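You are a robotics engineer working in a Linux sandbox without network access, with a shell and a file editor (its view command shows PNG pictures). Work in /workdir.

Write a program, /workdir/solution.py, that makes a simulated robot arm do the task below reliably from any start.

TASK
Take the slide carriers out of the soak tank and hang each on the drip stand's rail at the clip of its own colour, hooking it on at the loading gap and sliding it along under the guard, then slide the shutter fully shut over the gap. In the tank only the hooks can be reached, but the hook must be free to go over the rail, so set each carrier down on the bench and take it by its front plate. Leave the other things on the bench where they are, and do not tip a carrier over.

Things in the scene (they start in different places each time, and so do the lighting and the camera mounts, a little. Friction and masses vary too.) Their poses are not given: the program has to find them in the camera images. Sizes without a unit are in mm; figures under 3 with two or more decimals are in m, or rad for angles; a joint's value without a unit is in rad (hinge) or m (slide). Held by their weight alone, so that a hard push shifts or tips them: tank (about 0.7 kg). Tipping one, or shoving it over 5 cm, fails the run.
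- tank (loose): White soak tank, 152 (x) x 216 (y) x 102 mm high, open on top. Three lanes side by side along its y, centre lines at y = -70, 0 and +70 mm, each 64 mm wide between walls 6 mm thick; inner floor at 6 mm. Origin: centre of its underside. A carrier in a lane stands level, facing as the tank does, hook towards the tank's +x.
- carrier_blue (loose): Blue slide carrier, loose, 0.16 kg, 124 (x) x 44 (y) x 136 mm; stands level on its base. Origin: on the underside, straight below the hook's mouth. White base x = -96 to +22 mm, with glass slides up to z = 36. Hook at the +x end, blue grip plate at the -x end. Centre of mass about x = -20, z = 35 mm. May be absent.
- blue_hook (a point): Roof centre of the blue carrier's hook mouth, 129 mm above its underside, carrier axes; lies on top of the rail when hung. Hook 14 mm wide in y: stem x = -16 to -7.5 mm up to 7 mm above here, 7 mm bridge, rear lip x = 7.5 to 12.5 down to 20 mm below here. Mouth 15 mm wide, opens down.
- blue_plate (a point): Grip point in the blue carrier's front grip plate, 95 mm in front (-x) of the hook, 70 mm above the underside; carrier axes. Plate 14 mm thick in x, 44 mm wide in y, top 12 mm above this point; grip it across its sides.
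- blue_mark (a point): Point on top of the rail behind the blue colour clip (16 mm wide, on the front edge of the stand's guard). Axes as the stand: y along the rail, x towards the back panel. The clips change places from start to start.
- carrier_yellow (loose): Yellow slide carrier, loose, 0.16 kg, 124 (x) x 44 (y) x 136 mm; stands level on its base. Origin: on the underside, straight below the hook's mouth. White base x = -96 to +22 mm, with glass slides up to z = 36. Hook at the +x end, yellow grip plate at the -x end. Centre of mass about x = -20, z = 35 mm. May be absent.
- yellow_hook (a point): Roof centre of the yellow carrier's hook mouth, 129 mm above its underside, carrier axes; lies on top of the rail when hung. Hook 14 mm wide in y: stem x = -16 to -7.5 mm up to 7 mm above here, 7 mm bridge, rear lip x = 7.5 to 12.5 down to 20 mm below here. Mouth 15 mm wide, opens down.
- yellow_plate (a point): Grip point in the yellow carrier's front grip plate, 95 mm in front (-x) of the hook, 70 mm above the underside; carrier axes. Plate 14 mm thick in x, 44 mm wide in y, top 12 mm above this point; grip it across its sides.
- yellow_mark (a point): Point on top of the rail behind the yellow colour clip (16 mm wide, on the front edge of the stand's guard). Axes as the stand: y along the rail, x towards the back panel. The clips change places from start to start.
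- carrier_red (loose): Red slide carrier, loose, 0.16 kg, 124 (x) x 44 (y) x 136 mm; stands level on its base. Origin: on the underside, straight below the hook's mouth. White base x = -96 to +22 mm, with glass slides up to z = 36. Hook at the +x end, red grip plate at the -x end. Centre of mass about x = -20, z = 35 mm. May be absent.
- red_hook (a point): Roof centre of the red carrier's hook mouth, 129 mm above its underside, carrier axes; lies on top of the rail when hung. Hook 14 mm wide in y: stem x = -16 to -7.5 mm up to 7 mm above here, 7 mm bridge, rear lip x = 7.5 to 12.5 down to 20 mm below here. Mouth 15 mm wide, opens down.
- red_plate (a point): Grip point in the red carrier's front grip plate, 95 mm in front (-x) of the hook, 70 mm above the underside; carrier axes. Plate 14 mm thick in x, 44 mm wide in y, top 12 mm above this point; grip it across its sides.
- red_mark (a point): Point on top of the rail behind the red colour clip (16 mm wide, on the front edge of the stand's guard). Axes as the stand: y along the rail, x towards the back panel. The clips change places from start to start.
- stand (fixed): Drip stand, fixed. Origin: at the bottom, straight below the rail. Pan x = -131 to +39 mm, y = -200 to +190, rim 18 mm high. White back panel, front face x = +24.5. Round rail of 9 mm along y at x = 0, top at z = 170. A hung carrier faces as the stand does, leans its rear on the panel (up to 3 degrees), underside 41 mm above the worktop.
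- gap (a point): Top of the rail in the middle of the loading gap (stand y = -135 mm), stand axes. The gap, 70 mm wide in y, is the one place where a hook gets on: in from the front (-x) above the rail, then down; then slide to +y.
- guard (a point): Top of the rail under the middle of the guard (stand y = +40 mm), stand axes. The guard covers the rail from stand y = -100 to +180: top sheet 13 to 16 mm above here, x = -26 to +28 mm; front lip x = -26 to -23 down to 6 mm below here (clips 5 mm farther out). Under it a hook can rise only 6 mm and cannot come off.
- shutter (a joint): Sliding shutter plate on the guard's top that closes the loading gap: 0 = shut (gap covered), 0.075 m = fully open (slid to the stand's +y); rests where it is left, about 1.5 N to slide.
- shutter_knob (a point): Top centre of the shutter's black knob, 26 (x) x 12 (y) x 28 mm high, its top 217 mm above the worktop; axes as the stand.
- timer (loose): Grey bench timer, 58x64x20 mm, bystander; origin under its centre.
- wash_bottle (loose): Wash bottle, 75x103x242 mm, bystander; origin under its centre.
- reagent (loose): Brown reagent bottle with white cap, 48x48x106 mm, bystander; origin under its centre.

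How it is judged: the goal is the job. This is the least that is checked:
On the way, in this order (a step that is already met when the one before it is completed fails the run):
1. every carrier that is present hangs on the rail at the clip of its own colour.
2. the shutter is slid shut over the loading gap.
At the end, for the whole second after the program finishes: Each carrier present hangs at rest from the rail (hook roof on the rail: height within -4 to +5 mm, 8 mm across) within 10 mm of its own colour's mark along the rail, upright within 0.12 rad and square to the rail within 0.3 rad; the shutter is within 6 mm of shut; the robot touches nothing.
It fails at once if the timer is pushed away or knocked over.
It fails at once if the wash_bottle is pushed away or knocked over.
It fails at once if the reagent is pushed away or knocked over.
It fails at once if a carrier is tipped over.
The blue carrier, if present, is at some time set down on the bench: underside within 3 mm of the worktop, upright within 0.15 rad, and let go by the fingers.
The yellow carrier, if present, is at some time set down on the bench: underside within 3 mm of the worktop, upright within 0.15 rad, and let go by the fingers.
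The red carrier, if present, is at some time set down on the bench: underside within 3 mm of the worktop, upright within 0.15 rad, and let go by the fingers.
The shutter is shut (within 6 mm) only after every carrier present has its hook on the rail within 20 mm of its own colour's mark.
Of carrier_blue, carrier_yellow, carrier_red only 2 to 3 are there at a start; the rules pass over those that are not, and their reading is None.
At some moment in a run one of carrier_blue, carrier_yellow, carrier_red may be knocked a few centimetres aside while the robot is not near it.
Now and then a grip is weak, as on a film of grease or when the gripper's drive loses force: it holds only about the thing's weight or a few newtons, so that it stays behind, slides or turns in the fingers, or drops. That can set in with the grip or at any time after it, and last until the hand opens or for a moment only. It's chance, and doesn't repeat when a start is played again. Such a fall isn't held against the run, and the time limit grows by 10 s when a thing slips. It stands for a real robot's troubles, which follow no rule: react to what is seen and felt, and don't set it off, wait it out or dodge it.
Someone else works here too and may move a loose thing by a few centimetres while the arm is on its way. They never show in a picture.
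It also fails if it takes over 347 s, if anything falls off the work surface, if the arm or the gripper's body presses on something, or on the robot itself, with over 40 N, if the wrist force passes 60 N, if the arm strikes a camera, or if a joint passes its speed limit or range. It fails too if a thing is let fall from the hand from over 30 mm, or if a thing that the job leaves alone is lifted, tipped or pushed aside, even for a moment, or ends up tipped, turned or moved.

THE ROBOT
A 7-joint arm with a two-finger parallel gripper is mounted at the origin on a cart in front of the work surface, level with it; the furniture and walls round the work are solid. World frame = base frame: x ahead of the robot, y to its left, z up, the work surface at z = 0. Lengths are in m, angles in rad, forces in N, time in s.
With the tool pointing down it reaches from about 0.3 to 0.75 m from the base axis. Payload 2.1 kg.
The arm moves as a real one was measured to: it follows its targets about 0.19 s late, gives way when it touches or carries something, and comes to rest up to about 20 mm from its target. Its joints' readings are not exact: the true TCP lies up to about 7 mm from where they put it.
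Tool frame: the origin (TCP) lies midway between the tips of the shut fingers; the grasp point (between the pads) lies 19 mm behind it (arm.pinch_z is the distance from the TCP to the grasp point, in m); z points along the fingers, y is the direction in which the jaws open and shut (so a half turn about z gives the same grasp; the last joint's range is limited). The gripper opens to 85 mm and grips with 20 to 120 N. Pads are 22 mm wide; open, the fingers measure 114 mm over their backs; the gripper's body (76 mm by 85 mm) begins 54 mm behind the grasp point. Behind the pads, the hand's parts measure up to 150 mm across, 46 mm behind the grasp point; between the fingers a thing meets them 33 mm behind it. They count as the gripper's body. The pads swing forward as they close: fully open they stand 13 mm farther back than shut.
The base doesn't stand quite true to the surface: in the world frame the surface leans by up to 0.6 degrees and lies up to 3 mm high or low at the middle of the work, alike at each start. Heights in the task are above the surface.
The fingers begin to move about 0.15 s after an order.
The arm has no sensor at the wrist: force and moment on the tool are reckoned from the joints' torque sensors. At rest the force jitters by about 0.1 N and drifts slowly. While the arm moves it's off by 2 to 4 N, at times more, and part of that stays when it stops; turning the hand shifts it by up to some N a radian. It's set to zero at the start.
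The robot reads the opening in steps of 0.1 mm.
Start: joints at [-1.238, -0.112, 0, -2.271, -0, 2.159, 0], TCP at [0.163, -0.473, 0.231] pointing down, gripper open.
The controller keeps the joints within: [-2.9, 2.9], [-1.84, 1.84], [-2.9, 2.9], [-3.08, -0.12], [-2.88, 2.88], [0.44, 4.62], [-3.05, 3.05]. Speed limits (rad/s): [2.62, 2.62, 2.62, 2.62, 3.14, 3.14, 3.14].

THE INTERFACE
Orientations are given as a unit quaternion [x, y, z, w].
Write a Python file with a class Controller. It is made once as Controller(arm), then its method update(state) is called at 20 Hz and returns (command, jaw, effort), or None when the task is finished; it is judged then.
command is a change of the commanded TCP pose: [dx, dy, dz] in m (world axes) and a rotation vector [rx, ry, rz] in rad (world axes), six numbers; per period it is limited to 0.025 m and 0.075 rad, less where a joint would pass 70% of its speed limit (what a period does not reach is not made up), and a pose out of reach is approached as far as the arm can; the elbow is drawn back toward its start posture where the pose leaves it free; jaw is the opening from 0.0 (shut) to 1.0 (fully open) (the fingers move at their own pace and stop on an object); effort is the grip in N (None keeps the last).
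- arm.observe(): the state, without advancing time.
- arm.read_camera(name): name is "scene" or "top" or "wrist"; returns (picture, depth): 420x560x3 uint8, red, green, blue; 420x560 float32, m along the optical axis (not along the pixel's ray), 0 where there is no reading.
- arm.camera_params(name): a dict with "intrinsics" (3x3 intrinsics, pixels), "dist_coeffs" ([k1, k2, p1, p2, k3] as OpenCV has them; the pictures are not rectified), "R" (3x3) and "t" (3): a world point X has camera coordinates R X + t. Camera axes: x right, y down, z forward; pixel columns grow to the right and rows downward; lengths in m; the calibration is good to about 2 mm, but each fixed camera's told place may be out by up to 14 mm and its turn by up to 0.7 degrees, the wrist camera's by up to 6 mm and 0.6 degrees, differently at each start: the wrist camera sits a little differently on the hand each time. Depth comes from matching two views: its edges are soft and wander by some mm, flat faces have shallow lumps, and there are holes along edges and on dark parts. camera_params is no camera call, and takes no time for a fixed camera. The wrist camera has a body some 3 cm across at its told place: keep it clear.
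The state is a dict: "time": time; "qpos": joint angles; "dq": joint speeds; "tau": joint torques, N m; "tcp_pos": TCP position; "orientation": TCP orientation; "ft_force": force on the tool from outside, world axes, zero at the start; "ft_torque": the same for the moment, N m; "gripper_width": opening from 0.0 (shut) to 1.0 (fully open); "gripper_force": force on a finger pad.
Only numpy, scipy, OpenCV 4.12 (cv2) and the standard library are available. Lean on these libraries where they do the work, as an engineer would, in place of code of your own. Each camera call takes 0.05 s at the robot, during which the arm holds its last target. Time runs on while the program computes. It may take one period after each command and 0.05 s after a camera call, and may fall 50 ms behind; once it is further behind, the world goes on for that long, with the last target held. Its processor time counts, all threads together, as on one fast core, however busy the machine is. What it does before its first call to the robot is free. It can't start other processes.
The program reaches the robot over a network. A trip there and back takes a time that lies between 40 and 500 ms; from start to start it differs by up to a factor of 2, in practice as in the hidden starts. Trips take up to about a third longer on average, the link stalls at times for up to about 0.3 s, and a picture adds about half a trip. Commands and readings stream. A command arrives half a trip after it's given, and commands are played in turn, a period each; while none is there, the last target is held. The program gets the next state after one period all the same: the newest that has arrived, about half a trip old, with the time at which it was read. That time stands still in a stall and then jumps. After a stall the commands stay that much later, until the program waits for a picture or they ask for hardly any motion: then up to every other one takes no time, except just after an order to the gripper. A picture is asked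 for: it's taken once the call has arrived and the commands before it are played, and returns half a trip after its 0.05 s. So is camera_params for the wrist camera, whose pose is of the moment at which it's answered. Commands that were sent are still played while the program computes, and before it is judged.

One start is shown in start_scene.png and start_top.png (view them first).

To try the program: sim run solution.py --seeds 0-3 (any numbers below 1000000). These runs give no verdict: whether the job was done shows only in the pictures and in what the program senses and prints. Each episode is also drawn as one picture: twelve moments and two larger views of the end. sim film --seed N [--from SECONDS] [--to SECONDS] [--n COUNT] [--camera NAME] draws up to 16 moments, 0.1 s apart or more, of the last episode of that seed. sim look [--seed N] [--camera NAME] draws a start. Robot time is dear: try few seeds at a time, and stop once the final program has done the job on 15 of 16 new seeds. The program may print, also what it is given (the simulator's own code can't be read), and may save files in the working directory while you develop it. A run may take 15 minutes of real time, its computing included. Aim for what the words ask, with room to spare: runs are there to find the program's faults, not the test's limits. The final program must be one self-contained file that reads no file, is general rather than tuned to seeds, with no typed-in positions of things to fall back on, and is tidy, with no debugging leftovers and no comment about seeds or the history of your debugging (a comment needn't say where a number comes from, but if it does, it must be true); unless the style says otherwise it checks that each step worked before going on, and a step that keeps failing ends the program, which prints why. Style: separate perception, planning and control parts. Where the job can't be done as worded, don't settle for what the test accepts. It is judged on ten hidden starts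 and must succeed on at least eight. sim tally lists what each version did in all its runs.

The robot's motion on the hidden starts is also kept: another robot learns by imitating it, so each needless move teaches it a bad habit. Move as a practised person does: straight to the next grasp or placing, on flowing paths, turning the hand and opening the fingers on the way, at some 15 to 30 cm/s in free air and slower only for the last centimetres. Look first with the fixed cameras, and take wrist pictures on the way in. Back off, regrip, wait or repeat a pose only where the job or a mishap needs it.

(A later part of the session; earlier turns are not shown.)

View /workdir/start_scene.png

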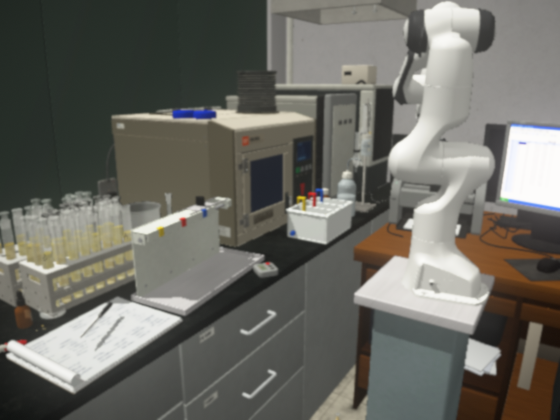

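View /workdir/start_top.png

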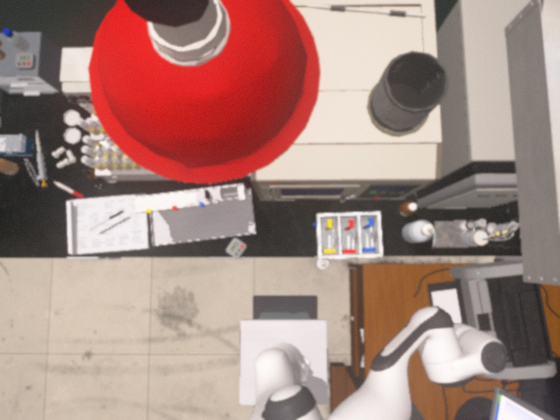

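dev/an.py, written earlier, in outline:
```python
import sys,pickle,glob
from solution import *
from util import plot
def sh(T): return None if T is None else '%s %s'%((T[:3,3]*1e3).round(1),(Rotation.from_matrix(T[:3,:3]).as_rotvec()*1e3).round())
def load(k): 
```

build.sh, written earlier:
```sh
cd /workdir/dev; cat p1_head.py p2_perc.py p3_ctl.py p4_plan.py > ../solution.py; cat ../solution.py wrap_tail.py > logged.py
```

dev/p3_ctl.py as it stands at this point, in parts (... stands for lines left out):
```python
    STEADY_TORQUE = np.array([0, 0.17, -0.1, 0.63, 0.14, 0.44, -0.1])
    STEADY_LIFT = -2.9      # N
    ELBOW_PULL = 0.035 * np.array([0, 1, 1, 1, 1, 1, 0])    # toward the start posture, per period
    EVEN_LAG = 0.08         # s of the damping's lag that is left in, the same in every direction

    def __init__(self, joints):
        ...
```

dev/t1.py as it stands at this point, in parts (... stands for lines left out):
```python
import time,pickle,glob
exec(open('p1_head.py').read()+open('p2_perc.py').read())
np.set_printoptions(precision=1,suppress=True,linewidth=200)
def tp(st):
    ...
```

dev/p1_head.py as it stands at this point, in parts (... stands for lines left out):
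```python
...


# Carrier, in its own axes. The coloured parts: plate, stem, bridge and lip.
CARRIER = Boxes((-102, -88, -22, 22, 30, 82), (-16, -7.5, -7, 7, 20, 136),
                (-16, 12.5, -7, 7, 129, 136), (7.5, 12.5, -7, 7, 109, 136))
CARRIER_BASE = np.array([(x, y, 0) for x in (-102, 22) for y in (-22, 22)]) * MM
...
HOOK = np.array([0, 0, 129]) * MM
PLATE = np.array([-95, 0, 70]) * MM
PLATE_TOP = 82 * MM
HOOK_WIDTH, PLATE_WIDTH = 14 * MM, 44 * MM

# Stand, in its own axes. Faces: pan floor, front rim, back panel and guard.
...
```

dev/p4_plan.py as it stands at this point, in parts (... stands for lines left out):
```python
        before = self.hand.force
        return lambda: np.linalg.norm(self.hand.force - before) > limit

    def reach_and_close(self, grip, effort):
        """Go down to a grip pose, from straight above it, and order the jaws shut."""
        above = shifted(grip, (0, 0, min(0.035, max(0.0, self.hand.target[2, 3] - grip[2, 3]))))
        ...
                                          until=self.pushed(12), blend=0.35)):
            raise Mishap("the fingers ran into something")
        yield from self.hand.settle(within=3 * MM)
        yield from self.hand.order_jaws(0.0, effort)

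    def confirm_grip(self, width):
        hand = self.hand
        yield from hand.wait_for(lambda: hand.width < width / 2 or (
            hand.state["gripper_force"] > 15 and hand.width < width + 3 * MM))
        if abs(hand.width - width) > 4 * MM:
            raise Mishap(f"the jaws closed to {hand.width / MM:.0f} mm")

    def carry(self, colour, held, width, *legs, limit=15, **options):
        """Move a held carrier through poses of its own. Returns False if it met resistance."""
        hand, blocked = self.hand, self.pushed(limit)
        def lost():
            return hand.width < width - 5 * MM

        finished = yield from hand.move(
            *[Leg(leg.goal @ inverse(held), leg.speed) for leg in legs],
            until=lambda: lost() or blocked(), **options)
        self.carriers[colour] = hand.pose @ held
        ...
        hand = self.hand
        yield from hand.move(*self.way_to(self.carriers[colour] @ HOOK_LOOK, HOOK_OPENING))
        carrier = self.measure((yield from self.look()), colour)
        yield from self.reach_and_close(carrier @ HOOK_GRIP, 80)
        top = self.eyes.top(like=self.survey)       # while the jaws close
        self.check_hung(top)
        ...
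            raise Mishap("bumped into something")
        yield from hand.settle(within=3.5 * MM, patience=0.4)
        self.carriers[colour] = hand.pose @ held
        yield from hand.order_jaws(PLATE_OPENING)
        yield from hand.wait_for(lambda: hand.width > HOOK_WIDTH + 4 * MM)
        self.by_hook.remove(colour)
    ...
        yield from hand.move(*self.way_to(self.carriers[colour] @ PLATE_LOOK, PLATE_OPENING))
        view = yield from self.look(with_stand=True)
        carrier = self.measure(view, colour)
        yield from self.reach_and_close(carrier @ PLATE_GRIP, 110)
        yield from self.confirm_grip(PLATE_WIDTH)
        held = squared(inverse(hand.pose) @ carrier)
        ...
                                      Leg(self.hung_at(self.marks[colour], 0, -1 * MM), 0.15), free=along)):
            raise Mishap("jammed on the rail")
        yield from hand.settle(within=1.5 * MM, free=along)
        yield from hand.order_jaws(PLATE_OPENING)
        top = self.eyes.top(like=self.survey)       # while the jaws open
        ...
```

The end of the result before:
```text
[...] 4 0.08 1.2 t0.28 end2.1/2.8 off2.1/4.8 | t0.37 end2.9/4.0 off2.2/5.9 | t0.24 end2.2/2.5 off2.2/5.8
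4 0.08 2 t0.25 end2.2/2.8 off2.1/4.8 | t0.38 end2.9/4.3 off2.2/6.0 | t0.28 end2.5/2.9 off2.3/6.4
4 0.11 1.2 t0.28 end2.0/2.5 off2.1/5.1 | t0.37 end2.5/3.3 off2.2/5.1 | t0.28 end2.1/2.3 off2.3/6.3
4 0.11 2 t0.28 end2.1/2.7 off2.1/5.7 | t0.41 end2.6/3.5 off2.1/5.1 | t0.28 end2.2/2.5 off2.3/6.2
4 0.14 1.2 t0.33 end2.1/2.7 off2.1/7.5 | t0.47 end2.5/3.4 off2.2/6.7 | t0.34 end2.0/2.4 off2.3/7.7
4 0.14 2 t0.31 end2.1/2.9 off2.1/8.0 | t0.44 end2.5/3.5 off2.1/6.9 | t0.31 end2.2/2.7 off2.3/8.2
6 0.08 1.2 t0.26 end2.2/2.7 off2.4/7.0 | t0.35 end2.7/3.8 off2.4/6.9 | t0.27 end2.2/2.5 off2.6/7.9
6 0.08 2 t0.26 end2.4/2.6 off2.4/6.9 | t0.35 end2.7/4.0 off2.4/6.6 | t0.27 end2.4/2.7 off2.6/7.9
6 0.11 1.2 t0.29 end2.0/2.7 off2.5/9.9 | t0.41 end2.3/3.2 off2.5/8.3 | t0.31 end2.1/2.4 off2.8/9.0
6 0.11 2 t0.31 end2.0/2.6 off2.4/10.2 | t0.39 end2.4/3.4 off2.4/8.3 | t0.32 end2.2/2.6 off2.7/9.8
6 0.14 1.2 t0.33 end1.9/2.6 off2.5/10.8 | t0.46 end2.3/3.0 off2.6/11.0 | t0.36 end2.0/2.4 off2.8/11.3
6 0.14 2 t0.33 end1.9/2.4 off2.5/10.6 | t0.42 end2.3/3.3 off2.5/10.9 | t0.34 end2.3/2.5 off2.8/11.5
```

```bash
cd /workdir/dev; python3 - <<'E'
import re
s=open('p3_ctl.py').read()
s=s.replace("EVEN_LAG = 0.08 ","EVEN_LAG = 0.11 ")
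open('p3_ctl.py','w').write(s)
s=open('p1_head.py').read()
s=s.replace("(-102, -88, -22, 22, 30, 82), (-16, -7.5, -7, 7, 20, 136)","(-102, -88, -22, 22, 2, 82), (-16, -7.5, -7, 7, 6, 136)")
s=s.replace("HOOK_WIDTH, PLATE","CARRIER_WEIGHT, CARRIER_CENTRE = 1.57, np.array([-20, 0, 35]) * MM\nHOOK_WIDTH, PLATE")
open('p1_head.py','w').write(s)
s=open('p4_plan.py').read()
s=s.replace("def reach_and_close(self, grip, effort)","def reach_and_close(self, grip)").replace("order_jaws(0.0, effort)","order_jaws(0.0, 25)     # lightly at first: the pads swing down as they close")
s=s.replace("HOOK_GRIP, 80)","HOOK_GRIP)").replace("PLATE_GRIP, 110)","PLATE_GRIP)")
s=s.replace('''["gripper_force"] > 15''','''["gripper_force"] > 10''')
s=s.replace('''{hand.width / MM:.0f} mm")
''','''{hand.width / MM:.0f} mm")
        yield from hand.order_jaws(0.0, 100)
''')
s=s.replace('''        finished = yield from hand.move(
''','''        weight = np.array([0, 0, -CARRIER_WEIGHT])
        hand.load = np.r_[weight, np.cross(hand.pose[:3, :3] @ to_world(held, CARRIER_CENTRE), weight)]
        finished = yield from hand.move(
''')
s=s.replace("        yield from hand.order_jaws(PLATE_OPENING)","        hand.load = np.zeros(6)\n        yield from hand.order_jaws(PLATE_OPENING)")
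open('p4_plan.py','w').write(s)
E
sh build.sh; cd ..; sim run dev/logged.py --seeds 1; cd dev; python3 an.py
```

View /workdir/pics/a.png

View /workdir/pics/b.png

```text
seed 1: ran (44.2 s, 0.28 s of it while the program computed)
  peaks (forces smoothed over 0.04 s; joint_speed as a share of its limit): {'wrist_N': 4.73, 'joint_speed': 0.26}; upsets: ['carrier_red knocked at 41.4 s']
  printed:
    log /workdir/data/r_075556_1517.pkl
seed 1 drawn, picture: /workdir/pics/film_12_1.png
1 run
0.00 set_on_bench/move | 2.52 set_on_bench/look/settle | 2.83 set_on_bench/reach_and_close/move | 3.98 set_on_bench/reach_and_close/settle | 4.18 set_on_bench/reach_and_close/order_jaws | 4.22 set_on_bench/confirm_grip/wait_for | 4.67 set_on_bench/confirm_grip/order_jaws | 4.72 set_on_bench/carry/move | 7.67 set_on_bench/settle | 7.78 set_on_bench/order_jaws | 7.82 set_on_bench/wait_for | 8.12 hang/move | 8.87 hang/look/settle | 9.22 hang/reach_and_close/move | 10.22 hang/reach_and_close/settle | 10.82 hang/reach_and_close/order_jaws | 10.88 hang/confirm_grip/wait_for | 11.32 hang/confirm_grip/order_jaws | 11.38 hang/carry/move | 12.78 hang/look/settle | 13.03 hang/carry/move | 14.07 hang/settle | 14.26 hang/carry/move | 15.07 hang/settle | 15.32 hang/slide_and_release/carry/move | 17.77 hang/slide_and_release/settle | 18.07 hang/slide_and_release/order_jaws | 18.12 hang/slide_and_release/wait_for | 18.45 set_on_bench/move | 22.23 set_on_bench/look/settle | 22.53 set_on_bench/reach_and_close/move | 23.62 set_on_bench/reach_and_close/settle | 23.87 set_on_bench/reach_and_close/order_jaws | 23.92 set_on_bench/confirm_grip/wait_for | 24.36 set_on_bench/confirm_grip/order_jaws | 24.41 set_on_bench/carry/move | 27.56 set_on_bench/settle | 27.66 set_on_bench/order_jaws | 27.70 set_on_bench/wait_for | 28.00 hang/move | 28.76 hang/look/settle | 29.11 hang/reach_and_close/move | 30.11 hang/reach_and_close/settle | 30.71 hang/reach_and_close/order_jaws | 30.75 hang/confirm_grip/wait_for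 | 31.16 hang/confirm_grip/order_jaws | 31.21 hang/carry/move | 32.71 hang/look/settle | 32.96 hang/carry/move | 33.94 hang/settle | 34.15 hang/carry/move | 34.95 hang/settle | 35.20 hang/slide_and_release/carry/move | 36.40 hang/slide_and_release/settle | 36.70 hang/slide_and_release/order_jaws | 36.75 hang/slide_and_release/wait_for | 37.05 shut_shutter/move | 38.38 shut_shutter/look/settle | 38.68 shut_shutter/move | 40.98 shut_shutter/settle | 41.23 shut_shutter/move | 42.08 shut_shutter/look/settle | 42.48 
0.5 1 fit_stand [] [551.4 340.8   3. ] [ -0.   0. 208.] 11ms
0.5 1 find_mark ['blue'] -46.227805879608006 0ms
0.5 1 find_mark ['red'] 139.68894195091397 4ms
3.0 2 fit_carrier ['red'] [ 510.7 -233.3    8.4] [-17.  -4.  85.] hook-guess [  8.5 -14.7   2.4] 16ms
4.4 3 find_free_place [] [512.   60.7   3. ] 16ms
9.4 4 fit_stand [] None 16ms
9.4 4 fit_carrier ['red'] [521.2  40.9   2.7] [-18. -10. 113.] hook-guess [-1.6  2.7 -0.1] 12ms
13.2 5 fit_stand [] [559.8 331.1   3.5] [  0.  -0. 260.] 16ms
13.2 5 fit_carrier ['red'] [539.9 176.7  71.8] [  4.   6. 161.] hook-guess [0.3 1.  0.5] hook@stand [ -57.9 -140.   197.3] [  4.5   5.7 -47.5] 12ms
18.6 7 fit_stand [] [566.8 325.9   5.3] [  0.   0. 201.] 16ms
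18.6 7 fit_carrier ['red'] [541.6 464.5  44.5] [  2.  -7. 194.] hook-guess [-3.8 20.4 -0.4] hook@stand [  2.  139.9 168.1] [  1.7  -7.7 -14.1] 16ms
22.7 8 fit_carrier ['blue'] [ 512.1 -300.8    7.7] [-11.   4.  36.] hook-guess [ 1.8  6.3 -1.7] 16ms
24.1 9 spot_hung_plate ['red'] 131.5219589279876 0ms
24.1 9 find_free_place [] [516.   48.7   3. ] 12ms
29.3 10 fit_stand [] None 12ms
29.3 10 fit_carrier ['blue'] [525.4  25.2   2.9] [-19. -13. 111.] hook-guess [-1.5 -0.7  0.3] 12ms
33.1 11 fit_stand [] [567.2 326.    3.6] [  0.  -0. 215.] 12ms
33.1 11 fit_carrier ['blue'] [545.6 185.4  75.8] [  6.  16. 193.] hook-guess [0.7 0.  0. ] hook@stand [ -49.2 -133.1  201.1] [  7.9  14.8 -15.7] 16ms
37.2 13 fit_stand [] [567.4 328.    4.8] [  0.  -0. 206.] 15ms
37.2 13 fit_carrier ['blue'] [580.1 282.1  43.9] [ -2. -13. 197.] hook-guess [-2.9 17.  -0.1] hook@stand [  1.4 -47.3 168.1] [ -3.5 -12.9 -11.5] 16ms
38.9 14 fit_stand [] [567.6 326.4   6. ] [  0.  -0. 204.] 12ms
38.9 14 fit_carrier ['blue'] [583.  278.7  58.6] [  -4. -148.  203.] hook-guess [-14.3  -4.9  13.4] hook@stand [-13.6 -47.5 180.2] [ -19.6 -146.2   -5.4] 16ms
38.9 14 fit_carrier ['red'] [542.3 462.1  45.8] [ 17. -13. 194.] hook-guess [ 0.2 -4.3  1.3] hook@stand [  1.4 135.8 168.7] [ 15.5 -15.  -14.3] 16ms
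42.8 15 fit_stand [] [568.8 324.3   4.7] [  0.   0. 202.] 15ms
```

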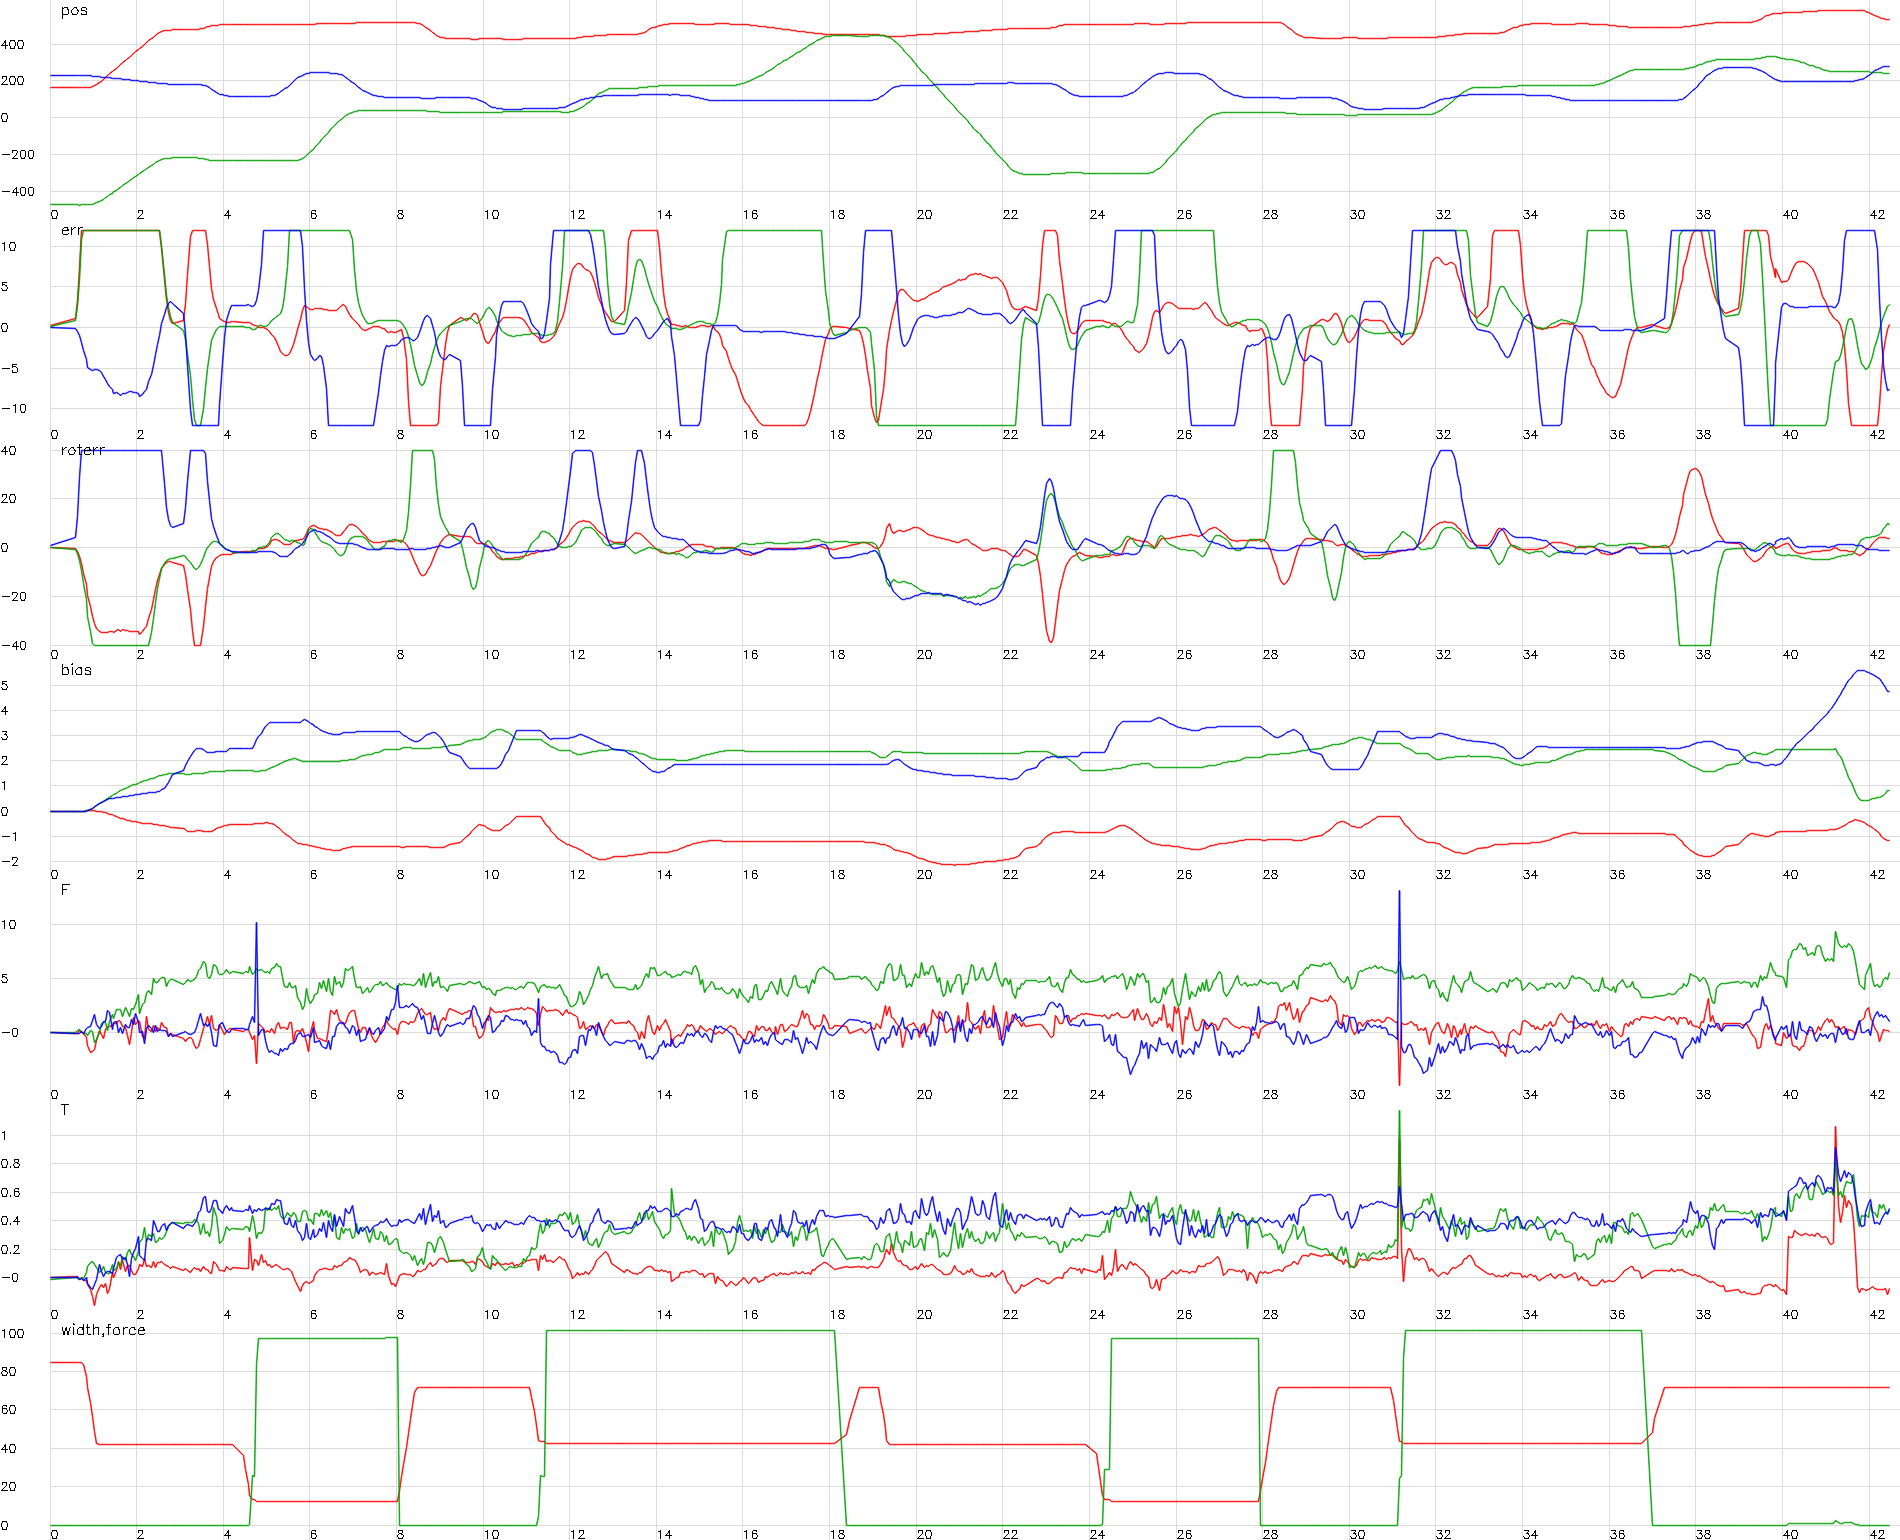

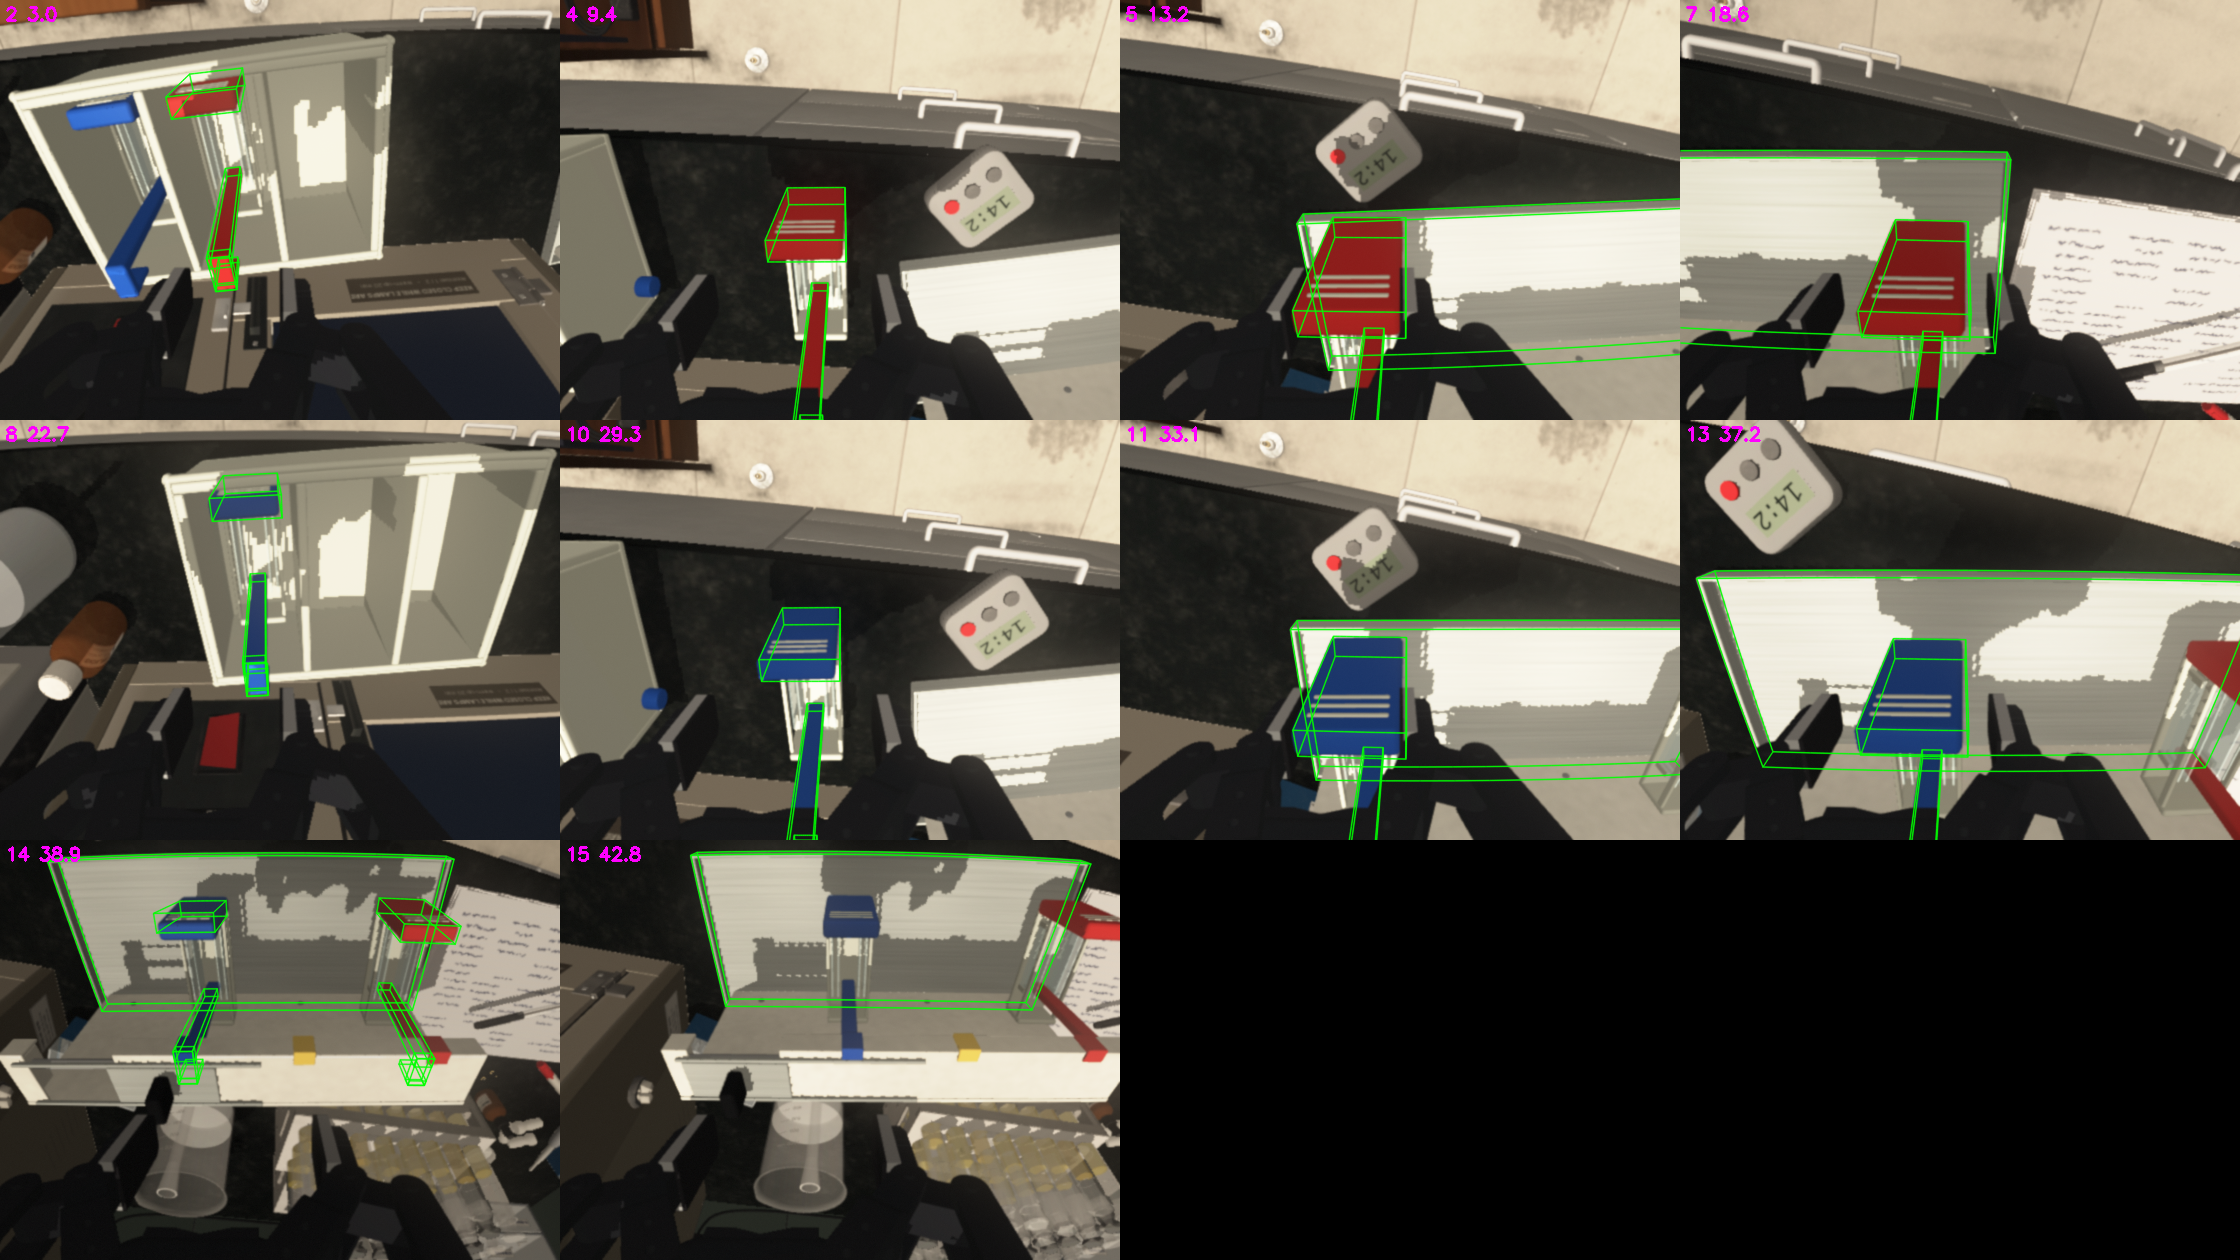

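View /workdir/pics/film_12_1.png

```bash
cd /workdir; sim film --seed 1 --from 41 --to 44 --n 12 --camera wrist; cd dev; cat > t4.py <<'E'
from an import *
L=load('075556')
for f in L['fits']:
    if f['name']=='fit_stand' and f['pic'] in(14,15):
        v=view(L,f['pic'],f['pose']);S=f['r']
        print([find_mark(v,S,c) for c in COLOURS])
        for c in('red','blue'): print(c,sh(inverse(S)@fit_carrier(v,c,S@pose((0,.14 if c=='red' else -.046,.041)))))
        l=to_local(S,v.points[v.valid&(v.grey<40)]);k=l[(l[:,2]>.192)&(l[:,2]<.225)&(abs(l[:,0])<.03)&(l[:,1]<0)&(l[:,1]>-.17)];print(len(k),np.percentile(k,[2,50,98],axis=0)*1e3)
        I=big(v.rgb,3);y=-.13 if f['pic']==15 else -.055
        draw(v,S@pose((0,y,0)),KNOB,I,3);draw(v,S,STAND,I,3,(0,0,255));cv2.imwrite('../pics/k%d.png'%f['pic'],I[:1000])
cv2.imwrite('../pics/a.png',np.vstack([cv2.imread('../pics/k%d.png'%k) for k in(14,15)]))
E
python3 t4.py
```

View /workdir/pics/a.png

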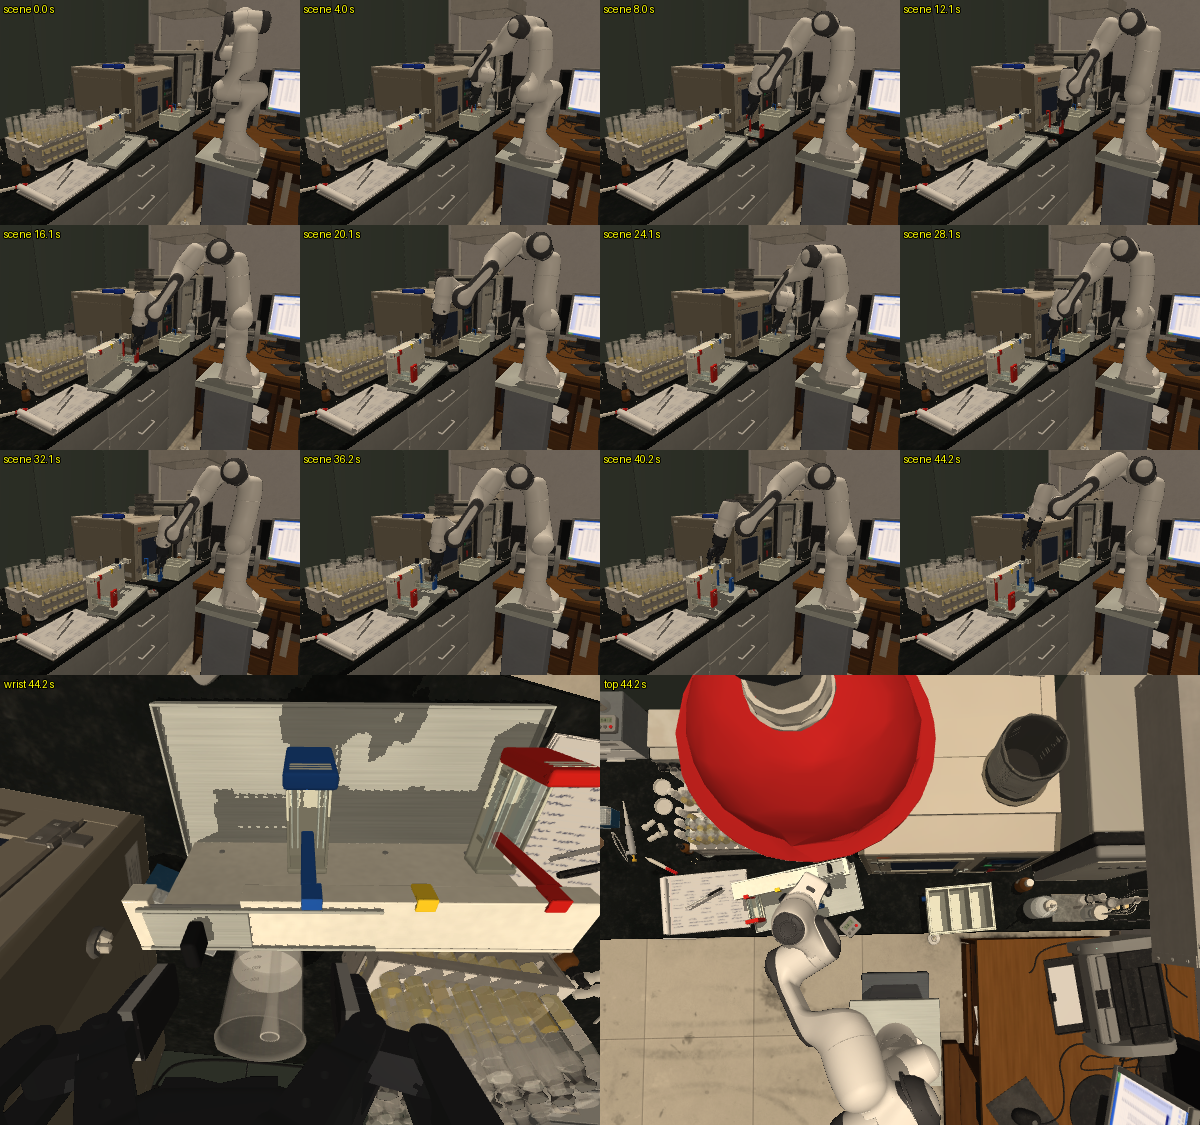

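```text
picture: /workdir/pics/part_0_1.png
[np.float64(-0.045568091480816544), np.float64(0.039848752846149284), np.float64(0.1369259287207707)]
red [  3.3 137.1  39.7] [ 10. -15. -21.]
blue [  5.2 -50.1  52.6] [ -20. -146.   -5.]
675 [[-11.  -72.8 193. ]
 [ -6.3 -63.5 210. ]
 [ 15.  -59.8 217.2]]
[np.float64(-0.04551365348842926), np.float64(0.04051961431314144), np.float64(0.13887850484060038)]
red [  2.9 160.9  41.8] [ 38. -73. -37.]
blue [  5.1 -46.1  53.2] [  -2. -149.  -14.]
717 [[ -11.3 -142.2  193.5]
 [  -4.8 -131.2  209.6]
 [  18.8 -127.6  216.7]]
```

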